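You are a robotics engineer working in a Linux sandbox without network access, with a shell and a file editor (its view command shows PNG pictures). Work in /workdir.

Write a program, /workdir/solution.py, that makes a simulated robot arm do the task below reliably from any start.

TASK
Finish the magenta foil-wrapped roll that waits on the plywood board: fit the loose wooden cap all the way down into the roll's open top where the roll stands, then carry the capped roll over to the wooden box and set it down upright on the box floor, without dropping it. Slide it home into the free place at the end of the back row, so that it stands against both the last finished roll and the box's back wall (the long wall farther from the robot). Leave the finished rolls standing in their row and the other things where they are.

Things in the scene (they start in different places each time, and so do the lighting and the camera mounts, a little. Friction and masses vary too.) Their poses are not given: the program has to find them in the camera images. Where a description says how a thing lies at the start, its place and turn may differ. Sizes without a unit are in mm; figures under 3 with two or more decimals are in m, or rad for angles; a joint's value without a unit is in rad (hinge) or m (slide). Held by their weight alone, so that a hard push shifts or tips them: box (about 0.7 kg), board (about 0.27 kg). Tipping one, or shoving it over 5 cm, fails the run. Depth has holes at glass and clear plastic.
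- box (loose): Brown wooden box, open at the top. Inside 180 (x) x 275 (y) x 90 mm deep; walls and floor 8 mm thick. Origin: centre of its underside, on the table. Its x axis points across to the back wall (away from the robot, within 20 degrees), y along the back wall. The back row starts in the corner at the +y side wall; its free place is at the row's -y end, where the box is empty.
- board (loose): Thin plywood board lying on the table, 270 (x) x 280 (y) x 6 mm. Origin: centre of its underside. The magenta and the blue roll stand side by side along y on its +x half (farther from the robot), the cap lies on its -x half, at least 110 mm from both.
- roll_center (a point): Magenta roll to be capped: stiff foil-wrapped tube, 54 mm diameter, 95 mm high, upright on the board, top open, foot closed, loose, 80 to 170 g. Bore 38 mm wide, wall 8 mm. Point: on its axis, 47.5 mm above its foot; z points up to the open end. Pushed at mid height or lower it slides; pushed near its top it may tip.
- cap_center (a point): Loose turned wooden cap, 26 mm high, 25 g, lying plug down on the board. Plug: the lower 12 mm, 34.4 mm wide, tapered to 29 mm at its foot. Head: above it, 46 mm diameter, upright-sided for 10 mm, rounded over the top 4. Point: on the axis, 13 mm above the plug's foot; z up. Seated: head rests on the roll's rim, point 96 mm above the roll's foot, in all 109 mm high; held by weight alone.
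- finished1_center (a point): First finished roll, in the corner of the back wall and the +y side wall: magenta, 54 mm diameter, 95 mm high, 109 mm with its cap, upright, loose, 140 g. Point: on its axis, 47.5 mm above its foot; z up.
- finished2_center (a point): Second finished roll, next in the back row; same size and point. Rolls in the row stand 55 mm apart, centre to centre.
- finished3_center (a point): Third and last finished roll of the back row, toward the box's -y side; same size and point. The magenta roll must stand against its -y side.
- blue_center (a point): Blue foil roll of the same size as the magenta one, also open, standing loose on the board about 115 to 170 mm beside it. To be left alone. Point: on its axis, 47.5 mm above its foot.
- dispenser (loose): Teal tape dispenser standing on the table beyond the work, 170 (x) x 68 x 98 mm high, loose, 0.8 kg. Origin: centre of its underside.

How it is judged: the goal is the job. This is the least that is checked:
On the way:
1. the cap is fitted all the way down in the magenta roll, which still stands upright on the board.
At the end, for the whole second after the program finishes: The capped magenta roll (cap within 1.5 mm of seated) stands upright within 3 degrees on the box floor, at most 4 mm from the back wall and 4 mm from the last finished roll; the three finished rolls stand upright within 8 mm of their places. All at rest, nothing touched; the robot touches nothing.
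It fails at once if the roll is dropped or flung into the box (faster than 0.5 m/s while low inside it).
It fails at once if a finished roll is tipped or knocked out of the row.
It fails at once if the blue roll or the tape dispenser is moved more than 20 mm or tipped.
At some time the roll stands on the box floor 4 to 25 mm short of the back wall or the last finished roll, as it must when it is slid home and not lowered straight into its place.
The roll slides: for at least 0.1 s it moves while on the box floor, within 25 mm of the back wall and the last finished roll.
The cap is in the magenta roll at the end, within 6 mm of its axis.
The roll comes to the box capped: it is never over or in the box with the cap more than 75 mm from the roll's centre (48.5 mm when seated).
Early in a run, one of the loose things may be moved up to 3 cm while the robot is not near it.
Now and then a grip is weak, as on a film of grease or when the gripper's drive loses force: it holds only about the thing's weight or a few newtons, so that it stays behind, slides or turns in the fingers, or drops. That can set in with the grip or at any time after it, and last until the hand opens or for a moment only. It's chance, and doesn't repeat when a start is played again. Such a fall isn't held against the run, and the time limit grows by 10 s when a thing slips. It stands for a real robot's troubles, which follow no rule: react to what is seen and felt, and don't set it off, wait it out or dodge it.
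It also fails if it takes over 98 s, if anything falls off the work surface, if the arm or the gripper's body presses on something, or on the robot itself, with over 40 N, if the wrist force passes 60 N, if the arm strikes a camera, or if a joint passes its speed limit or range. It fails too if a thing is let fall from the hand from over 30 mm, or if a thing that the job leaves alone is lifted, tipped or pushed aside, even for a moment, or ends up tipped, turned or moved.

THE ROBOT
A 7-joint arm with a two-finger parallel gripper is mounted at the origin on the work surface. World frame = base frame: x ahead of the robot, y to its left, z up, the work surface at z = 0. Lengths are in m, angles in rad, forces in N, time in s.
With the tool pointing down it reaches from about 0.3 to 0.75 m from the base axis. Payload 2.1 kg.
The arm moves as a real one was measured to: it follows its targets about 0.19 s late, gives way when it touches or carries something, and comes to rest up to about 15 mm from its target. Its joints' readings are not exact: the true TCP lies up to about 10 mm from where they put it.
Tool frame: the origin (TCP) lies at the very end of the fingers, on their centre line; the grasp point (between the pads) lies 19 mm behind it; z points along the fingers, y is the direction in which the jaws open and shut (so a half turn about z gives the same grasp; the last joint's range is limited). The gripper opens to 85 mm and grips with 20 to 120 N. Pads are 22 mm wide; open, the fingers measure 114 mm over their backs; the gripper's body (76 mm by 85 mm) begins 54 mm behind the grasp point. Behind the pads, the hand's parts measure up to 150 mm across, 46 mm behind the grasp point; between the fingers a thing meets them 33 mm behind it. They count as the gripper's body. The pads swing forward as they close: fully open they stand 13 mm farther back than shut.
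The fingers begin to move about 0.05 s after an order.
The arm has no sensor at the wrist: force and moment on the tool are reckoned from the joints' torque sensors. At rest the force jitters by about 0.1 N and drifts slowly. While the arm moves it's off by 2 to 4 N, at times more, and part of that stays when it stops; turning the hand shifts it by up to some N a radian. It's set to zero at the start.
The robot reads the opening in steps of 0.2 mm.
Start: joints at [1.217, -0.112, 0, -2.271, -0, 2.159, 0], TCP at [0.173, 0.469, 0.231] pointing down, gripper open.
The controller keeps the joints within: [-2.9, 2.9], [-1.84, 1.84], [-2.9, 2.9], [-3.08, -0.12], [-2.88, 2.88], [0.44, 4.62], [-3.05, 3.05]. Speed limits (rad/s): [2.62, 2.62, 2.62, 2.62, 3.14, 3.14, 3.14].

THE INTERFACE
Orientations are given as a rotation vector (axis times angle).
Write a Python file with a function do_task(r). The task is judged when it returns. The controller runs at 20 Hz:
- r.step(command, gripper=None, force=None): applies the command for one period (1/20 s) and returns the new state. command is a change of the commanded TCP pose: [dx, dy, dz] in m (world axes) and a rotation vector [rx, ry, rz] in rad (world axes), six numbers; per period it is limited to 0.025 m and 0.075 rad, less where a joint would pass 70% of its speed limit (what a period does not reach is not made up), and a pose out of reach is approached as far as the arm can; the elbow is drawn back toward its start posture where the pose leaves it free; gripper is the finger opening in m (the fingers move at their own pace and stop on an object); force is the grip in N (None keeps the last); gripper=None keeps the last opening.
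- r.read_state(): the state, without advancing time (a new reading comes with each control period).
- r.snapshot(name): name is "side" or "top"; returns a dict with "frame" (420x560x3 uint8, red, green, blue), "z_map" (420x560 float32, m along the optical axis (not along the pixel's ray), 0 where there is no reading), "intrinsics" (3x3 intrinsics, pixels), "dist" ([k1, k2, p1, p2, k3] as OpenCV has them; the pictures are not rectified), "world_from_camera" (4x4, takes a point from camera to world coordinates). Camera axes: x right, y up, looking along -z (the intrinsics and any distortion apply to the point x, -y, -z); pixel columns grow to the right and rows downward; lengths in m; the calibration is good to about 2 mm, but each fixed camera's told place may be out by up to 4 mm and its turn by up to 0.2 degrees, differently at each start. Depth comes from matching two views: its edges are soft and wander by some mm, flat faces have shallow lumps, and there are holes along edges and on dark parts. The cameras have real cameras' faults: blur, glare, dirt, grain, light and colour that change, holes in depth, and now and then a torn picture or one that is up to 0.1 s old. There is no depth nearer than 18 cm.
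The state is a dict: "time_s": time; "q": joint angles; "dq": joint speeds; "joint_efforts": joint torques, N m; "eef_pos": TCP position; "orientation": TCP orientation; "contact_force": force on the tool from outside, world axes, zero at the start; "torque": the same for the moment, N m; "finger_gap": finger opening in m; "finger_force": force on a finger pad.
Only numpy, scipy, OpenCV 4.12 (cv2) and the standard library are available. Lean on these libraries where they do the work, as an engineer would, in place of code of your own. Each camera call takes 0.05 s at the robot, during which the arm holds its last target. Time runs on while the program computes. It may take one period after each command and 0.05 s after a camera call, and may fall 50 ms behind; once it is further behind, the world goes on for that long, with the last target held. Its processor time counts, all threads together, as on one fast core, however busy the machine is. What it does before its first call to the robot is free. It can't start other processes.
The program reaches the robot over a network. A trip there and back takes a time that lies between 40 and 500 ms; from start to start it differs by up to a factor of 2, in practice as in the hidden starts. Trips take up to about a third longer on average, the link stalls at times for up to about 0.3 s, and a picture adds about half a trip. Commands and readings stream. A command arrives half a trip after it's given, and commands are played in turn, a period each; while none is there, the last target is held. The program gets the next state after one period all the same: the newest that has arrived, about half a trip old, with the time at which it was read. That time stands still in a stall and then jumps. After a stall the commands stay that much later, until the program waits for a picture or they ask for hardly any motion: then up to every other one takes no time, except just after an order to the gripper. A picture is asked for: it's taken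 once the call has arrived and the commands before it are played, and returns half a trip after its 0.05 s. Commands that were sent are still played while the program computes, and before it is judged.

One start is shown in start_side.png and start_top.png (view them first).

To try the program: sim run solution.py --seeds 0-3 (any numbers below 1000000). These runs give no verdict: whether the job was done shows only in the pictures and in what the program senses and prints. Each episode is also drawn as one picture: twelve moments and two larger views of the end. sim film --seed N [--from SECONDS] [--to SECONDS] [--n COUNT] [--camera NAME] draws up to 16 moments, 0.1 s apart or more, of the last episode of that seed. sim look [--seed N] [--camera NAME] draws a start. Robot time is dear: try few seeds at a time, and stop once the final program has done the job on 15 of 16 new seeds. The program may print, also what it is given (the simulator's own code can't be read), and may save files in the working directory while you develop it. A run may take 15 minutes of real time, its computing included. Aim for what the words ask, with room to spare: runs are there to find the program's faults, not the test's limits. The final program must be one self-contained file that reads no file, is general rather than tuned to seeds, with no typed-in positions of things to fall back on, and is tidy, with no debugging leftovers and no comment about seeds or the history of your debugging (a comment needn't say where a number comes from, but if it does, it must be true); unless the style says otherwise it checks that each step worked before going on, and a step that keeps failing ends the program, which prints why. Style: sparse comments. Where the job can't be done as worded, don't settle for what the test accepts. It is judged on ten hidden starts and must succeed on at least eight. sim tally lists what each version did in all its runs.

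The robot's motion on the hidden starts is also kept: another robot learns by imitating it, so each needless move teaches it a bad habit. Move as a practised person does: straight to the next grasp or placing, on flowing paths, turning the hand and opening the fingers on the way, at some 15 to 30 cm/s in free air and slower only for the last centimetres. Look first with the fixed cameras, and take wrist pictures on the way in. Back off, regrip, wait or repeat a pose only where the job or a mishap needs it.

View /workdir/start_side.png

View /workdir/start_top.png

```bash
cd /workdir; ls -la; sim --help; sim run --help; sim look --help; sim film --help; nproc; python3 -c "import cv2,scipy,matplotlib;print(1)"
```

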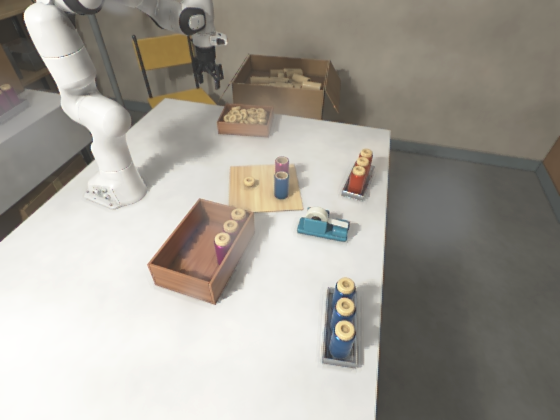

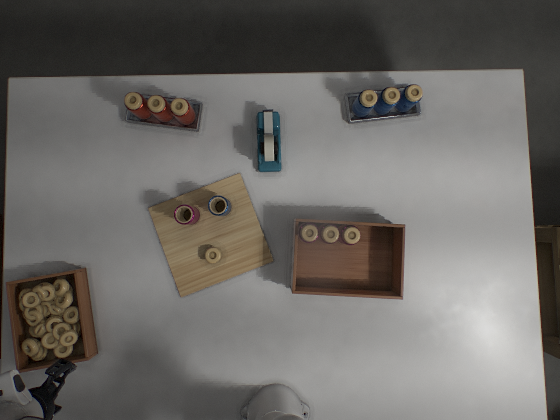

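```text
total 492
drwxr-xr-x  3 agent agent   4096 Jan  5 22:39 .
drwxr-xr-x 23 root  root    4096 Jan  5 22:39 ..
drwxr-xr-x  2 agent agent   4096 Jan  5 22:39 pics
-rw-r--r--  1 agent agent 206974 Jan  1  1970 start_side.png
-rw-r--r--  1 agent agent 279082 Jan  1  1970 start_top.png
usage: sim [-h] {run,look,film,tally} ...

positional arguments:
  {run,look,film,tally}

options:
  -h, --help            show this help message and exit
usage: sim run [-h] [--seeds SEEDS] [--film] program

positional arguments:
  program

options:
  -h, --help     show this help message and exit
  --seeds SEEDS
  --film
usage: sim look [-h] [--seed SEED] [--camera CAMERA]

options:
  -h, --help       show this help message and exit
  --seed SEED
  --camera CAMERA
usage: sim film [-h] [--seed SEED] [--from START] [--to STOP] [--n N]
                [--camera CAMERA]

options:
  -h, --help       show this help message and exit
  --seed SEED
  --from START
  --to STOP
  --n N
  --camera CAMERA
4
Traceback (most recent call last):
  File "<string>", line 1, in <module>
    import cv2,scipy,matplotlib;print(1)
    ^^^^^^^^^^^^^^^^^^^^^^^^^^^
ModuleNotFoundError: No module named 'matplotlib'
```

```bash
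cd /workdir; mkdir -p data; cat > grab.py <<'E'
import numpy as np, pickle, time, os
def do_task(r):
    s=r.read_state(); print(s)
    out=[]
    for n in ["top","side"]*3:
        d=r.snapshot(n); out.append((n,d)); print(n,r.read_state()["time_s"])
    k=len(os.listdir("/workdir/data"))
    pickle.dump(out,open(f"/workdir/data/g{k}.pkl","wb"))
    print(k)
    for n,d in out[:2]: print(d["intrinsics"],d["dist"],d["world_from_camera"])
E
sim run grab.py --seeds 0-5; ls data pics; sim tally
```

```text
seed 0: ran (2.6 s)
  peaks (forces smoothed over 0.04 s; joint_speed as a share of its limit): {'wrist_N': 0.05, 'joint_speed': 0.0}
  printed:
    {'time_s': 0.0, 'q': array([ 1.21699199e+00, -1.11832566e-01,  1.54916001e-05, -2.27165472e+00,
           -5.21262119e-08,  2.15909511e+00,  1.52935592e-05]), 'dq': array([-2.48690405e-03, -1.07161163e-03, -2.20098327e-03,  9.84342515e-05,
            1.13338159e-03,  3.76673833e-03,  2.25056158e-04]), 'joint_efforts': array([ -0.0415578 , -26.61327262,  -0.10143528,  22.9435285 ,
             0.66471913,   2.39475626,   0.08714957]), 'eef_pos': array([0.17310185, 0.46869322, 0.23103469]), 'orientation': array([ 2.57736162e+00,  1.79560303e+00, -9.35329858e-04]), 'contact_force': array([0., 0., 0.]), 'torque': array([-0.00156379, -0.00101152, -0.00235219]), 'finger_force': 0.0, 'finger_gap': 0.085409}
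    top 0.1583
    side 0.375
    top 0.6083
    side 0.8167
    top 1.0417
    side 1.25
    1
    [[428.39125   0.      276.79625]
     [  0.      428.39125 189.97875]
     [  0.        0.        1.     ]] [0. 0. 0. 0. 0.] [[-0.00592005  0.99436641 -0.1058319   0.49766156]
     [-0.99998016 -0.00565885  0.00276822 -0.00873521]
     [ 0.00215374  0.10584619  0.99438018  1.19744198]
     [ 0.          0.          0.          1.        ]]
    [[338.8   0.  283. ]
     [  0.  338.8 208.8]
     [  0.    0.    1. ]] [0. 0. 0. 0. 0.] [[ 0.96951723 -0.17359377  0.17292062  0.8170745 ]
     [ 0.24488623  0.66291061 -0.70751696 -0.81353639]
     [ 0.00818962  0.72829576  0.68521399  0.842129  ]
     [ 0.          0.          0.          1.        ]]
seed 1: ran (2.59 s)
  peaks (forces smoothed over 0.04 s; joint_speed as a share of its limit): {'wrist_N': 0.05, 'joint_speed': 0.0}
  printed:
    {'time_s': 0.0, 'q': array([ 1.21700176e+00, -1.11823610e-01,  1.86250100e-06, -2.27166445e+00,
            2.70858207e-06,  2.15912096e+00, -4.02318039e-06]), 'dq': array([-0.00212678, -0.00015702,  0.00249758,  0.00222893,  0.00144252,
            0.0018974 ,  0.00093061]), 'joint_efforts': array([ -0.03573167, -26.56992072,  -0.08059444,  22.9951341 ,
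             0.70333646,   2.41140643,   0.08647079]), 'eef_pos': array([0.17310376, 0.46869486, 0.23102808]), 'orientation': array([ 2.57735498e+00,  1.79562523e+00, -9.29532388e-04]), 'contact_force': array([0., 0., 0.]), 'torque': array([ 0.00232116, -0.00531071,  0.00157123]), 'finger_force': 0.0, 'finger_gap': 0.085409}
    top 0.15
    side 0.3667
    top 0.5917
    side 0.8
    top 1.0167
    side 1.2333
    2
    [[428.39125   0.      276.79625]
     [  0.      428.39125 189.97875]
     [  0.        0.        1.     ]] [0. 0. 0. 0. 0.] [[-2.04782560e-02  9.93265429e-01 -1.14036959e-01  4.81740220e-01]
     [-9.99790126e-01 -2.04115539e-02  1.75265437e-03  7.63692634e-04]
     [-5.86820539e-04  1.14048917e-01  9.93474962e-01  1.22074171e+00]
     [ 0.00000000e+00  0.00000000e+00  0.00000000e+00  1.00000000e+00]]
    [[338.8   0.  283. ]
     [  0.  338.8 208.8]
     [  0.    0.    1. ]] [0. 0. 0. 0. 0.] [[ 0.97490806 -0.13979305  0.17324025  0.81622705]
     [ 0.22171049  0.67956282 -0.69931312 -0.79866069]
     [-0.01996852  0.72017518  0.69350485  0.85738248]
     [ 0.          0.          0.          1.        ]]
seed 2: ran (2.58 s)
  peaks (forces smoothed over 0.04 s; joint_speed as a share of its limit): {'wrist_N': 0.05, 'joint_speed': 0.0}
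  printed:
    {'time_s': 0.0, 'q': array([ 1.21701492e+00, -1.11823276e-01,  8.14799872e-06, -2.27165563e+00,
           -7.92403754e-06,  2.15912880e+00,  2.48983520e-06]), 'dq': array([ 0.001511  ,  0.00082558,  0.00131446, -0.00169696,  0.0011385 ,
            0.0006408 ,  0.00016935]), 'joint_efforts': array([ -0.04233988, -26.60971285,  -0.14538729,  22.94305563,
             0.67659585,   2.39769849,   0.04025762]), 'eef_pos': array([0.17309862, 0.46870306, 0.23103259]), 'orientation': array([ 2.57733934e+00,  1.79565030e+00, -8.99921252e-04]), 'contact_force': array([0., 0., 0.]), 'torque': array([ 0.00058458,  0.00304978, -0.00166102]), 'finger_force': 0.0, 'finger_gap': 0.085409}
    top 0.225
    side 0.4333
    top 0.6417
    side 0.8333
    top 1.0417
    side 1.2417
    0
    [[428.39125   0.      276.79625]
     [  0.      428.39125 189.97875]
     [  0.        0.        1.     ]] [0. 0. 0. 0. 0.] [[ 0.01244434  0.99397588 -0.10889028  0.49125371]
     [-0.99956016  0.01529752  0.02540633  0.01819466]
     [ 0.02691903  0.10852622  0.99372905  1.22538629]
     [ 0.          0.          0.          1.        ]]
    [[338.8   0.  283. ]
     [  0.  338.8 208.8]
     [  0.    0.    1. ]] [0. 0. 0. 0. 0.] [[ 0.97196911 -0.17409509  0.15800934  0.81272774]
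     [ 0.23493079  0.69305431 -0.68153008 -0.79681807]
     [ 0.00914198  0.69954744  0.71452768  0.87922964]
     [ 0.          0.          0.          1.        ]]
seed 3: ran (3.08 s)
  peaks (forces smoothed over 0.04 s; joint_speed as a share of its limit): {'wrist_N': 0.05, 'joint_speed': 0.0}
  printed:
    {'time_s': 0.0, 'q': array([ 1.21700544e+00, -1.11825034e-01, -1.61305951e-06, -2.27165674e+00,
            1.58617930e-05,  2.15911581e+00,  5.57149092e-06]), 'dq': array([ 2.25497645e-04,  1.31162445e-03, -6.47404603e-04, -1.12356634e-03,
           -5.46355231e-05, -1.47039690e-03, -1.51811096e-04]), 'joint_efforts': array([ 1.67360698e-03, -2.65912001e+01, -1.22753740e-01,  2.29034644e+01,
            6.75468777e-01,  2.42286103e+00,  9.55185201e-02]), 'eef_pos': array([0.17310203, 0.46869761, 0.23103182]), 'orientation': array([ 2.57737944e+00,  1.79561035e+00, -9.34572878e-04]), 'contact_force': array([0., 0., 0.]), 'torque': array([-0.00154483, -0.0021476 , -0.00328405]), 'finger_force': 0.0, 'finger_gap': 0.085409}
    top 0.225
    side 0.4833
    top 0.8
    side 1.125
    top 1.4
    side 1.7083
    3
    [[428.39125   0.      276.79625]
     [  0.      428.39125 189.97875]
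     [  0.        0.        1.     ]] [0. 0. 0. 0. 0.] [[ 0.02328929  0.99649779 -0.08031041  0.50556764]
     [-0.99968475  0.02245921 -0.01122395  0.00207138]
     [-0.00938094  0.08054649  0.99670671  1.22449653]
     [ 0.          0.          0.          1.        ]]
    [[338.8   0.  283. ]
     [  0.  338.8 208.8]
     [  0.    0.    1. ]] [0. 0. 0. 0. 0.] [[ 0.96982921 -0.17331413  0.17144539  0.7966656 ]
     [ 0.24370154  0.67080036 -0.70045445 -0.79159928]
     [ 0.00639302  0.72110268  0.69279871  0.84188118]
     [ 0.          0.          0.          1.        ]]
seed 4: ran (2.91 s)
  peaks (forces smoothed over 0.04 s; joint_speed as a share of its limit): {'wrist_N': 0.05, 'joint_speed': 0.0}
  printed:
    {'time_s': 0.0, 'q': array([ 1.21700406e+00, -1.11823199e-01,  5.38831433e-06, -2.27164891e+00,
            4.74719300e-06,  2.15911514e+00, -1.56361329e-05]), 'dq': array([-0.00073623, -0.0011453 , -0.00129201,  0.00067925,  0.00088989,
           -0.00046527, -0.0001582 ]), 'joint_efforts': array([ -0.0267823 , -26.64479776,  -0.13859593,  22.95100587,
             0.65574746,   2.4547704 ,   0.02975563]), 'eef_pos': array([0.17310243, 0.46870061, 0.2310344 ]), 'orientation': array([ 2.57734561e+00,  1.79564987e+00, -9.18700992e-04]), 'contact_force': array([0., 0., 0.]), 'torque': array([ 0.00609986, -0.00438117,  0.00655055]), 'finger_force': 0.0, 'finger_gap': 0.085409}
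    top 0.2083
    side 0.5083
    top 0.75
    side 1.0333
    top 1.275
    side 1.5417
    5
    [[428.39125   0.      276.79625]
     [  0.      428.39125 189.97875]
     [  0.        0.        1.     ]] [0. 0. 0. 0. 0.] [[ 0.01458369  0.99276189 -0.11921051  0.48387821]
     [-0.9997596   0.01252556 -0.01799572 -0.01127327]
     [-0.01637229  0.1194443   0.9927059   1.22268596]
     [ 0.          0.          0.          1.        ]]
    [[338.8   0.  283. ]
     [  0.  338.8 208.8]
     [  0.    0.    1. ]] [0. 0. 0. 0. 0.] [[ 9.58665552e-01 -1.96352213e-01  2.05927580e-01  8.31614533e-01]
     [ 2.84533600e-01  6.59021090e-01 -6.96226855e-01 -8.26241079e-01]
     [ 9.95064879e-04  7.26042018e-01  6.87649619e-01  8.71652757e-01]
     [ 0.00000000e+00  0.00000000e+00  0.00000000e+00  1.00000000e+00]]
seed 5: ran (2.82 s)
  peaks (forces smoothed over 0.04 s; joint_speed as a share of its limit): {'wrist_N': 0.05, 'joint_speed': 0.0}
  printed:
    {'time_s': 0.0, 'q': array([ 1.21700617e+00, -1.11833561e-01,  2.84716379e-06, -2.27167165e+00,
            6.60370023e-06,  2.15910286e+00, -1.85961094e-05]), 'dq': array([-1.23211396e-03, -2.23470239e-03,  5.87489679e-04,  6.00433960e-05,
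            1.03089942e-03, -3.07800603e-03, -1.58604799e-03]), 'joint_efforts': array([-8.70032270e-03, -2.66553272e+01, -9.88632229e-02,  2.28835098e+01,
            6.47924501e-01,  2.38693211e+00,  1.04840824e-01]), 'eef_pos': array([0.1730981 , 0.46868936, 0.2310282 ]), 'orientation': array([ 2.57733391e+00,  1.79564462e+00, -9.52113968e-04]), 'contact_force': array([0., 0., 0.]), 'torque': array([-0.00051551,  0.00137985,  0.00221192]), 'finger_force': 0.0, 'finger_gap': 0.085409}
    top 0.1167
    side 0.5083
    top 0.7333
    side 0.9583
    top 1.2
    side 1.45
    4
    [[428.39125   0.      276.79625]
     [  0.      428.39125 189.97875]
     [  0.        0.        1.     ]] [0. 0. 0. 0. 0.] [[-0.01476123  0.99488993 -0.09988063  0.49247136]
     [-0.99974648 -0.0129867   0.0183934   0.01266088]
     [ 0.01700229  0.10012682  0.9948294   1.21078516]
     [ 0.          0.          0.          1.        ]]
    [[338.8   0.  283. ]
     [  0.  338.8 208.8]
     [  0.    0.    1. ]] [0. 0. 0. 0. 0.] [[ 0.97602481 -0.13635403  0.16965597  0.79965451]
     [ 0.21692449  0.67336634 -0.70676837 -0.80101755]
     [-0.0178699   0.726626    0.68680078  0.86025811]
     [ 0.          0.          0.          1.        ]]
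6 run
data:
g0.pkl
g1.pkl
g2.pkl
g3.pkl
g4.pkl
g5.pkl

pics:
version 1, grab.py: 6 runs, on seeds 0-5; peak wrist force 0 N, highest fall 0 mm, largest shift of a thing to be left alone 0 mm
The program as it stands hasn't run.
```

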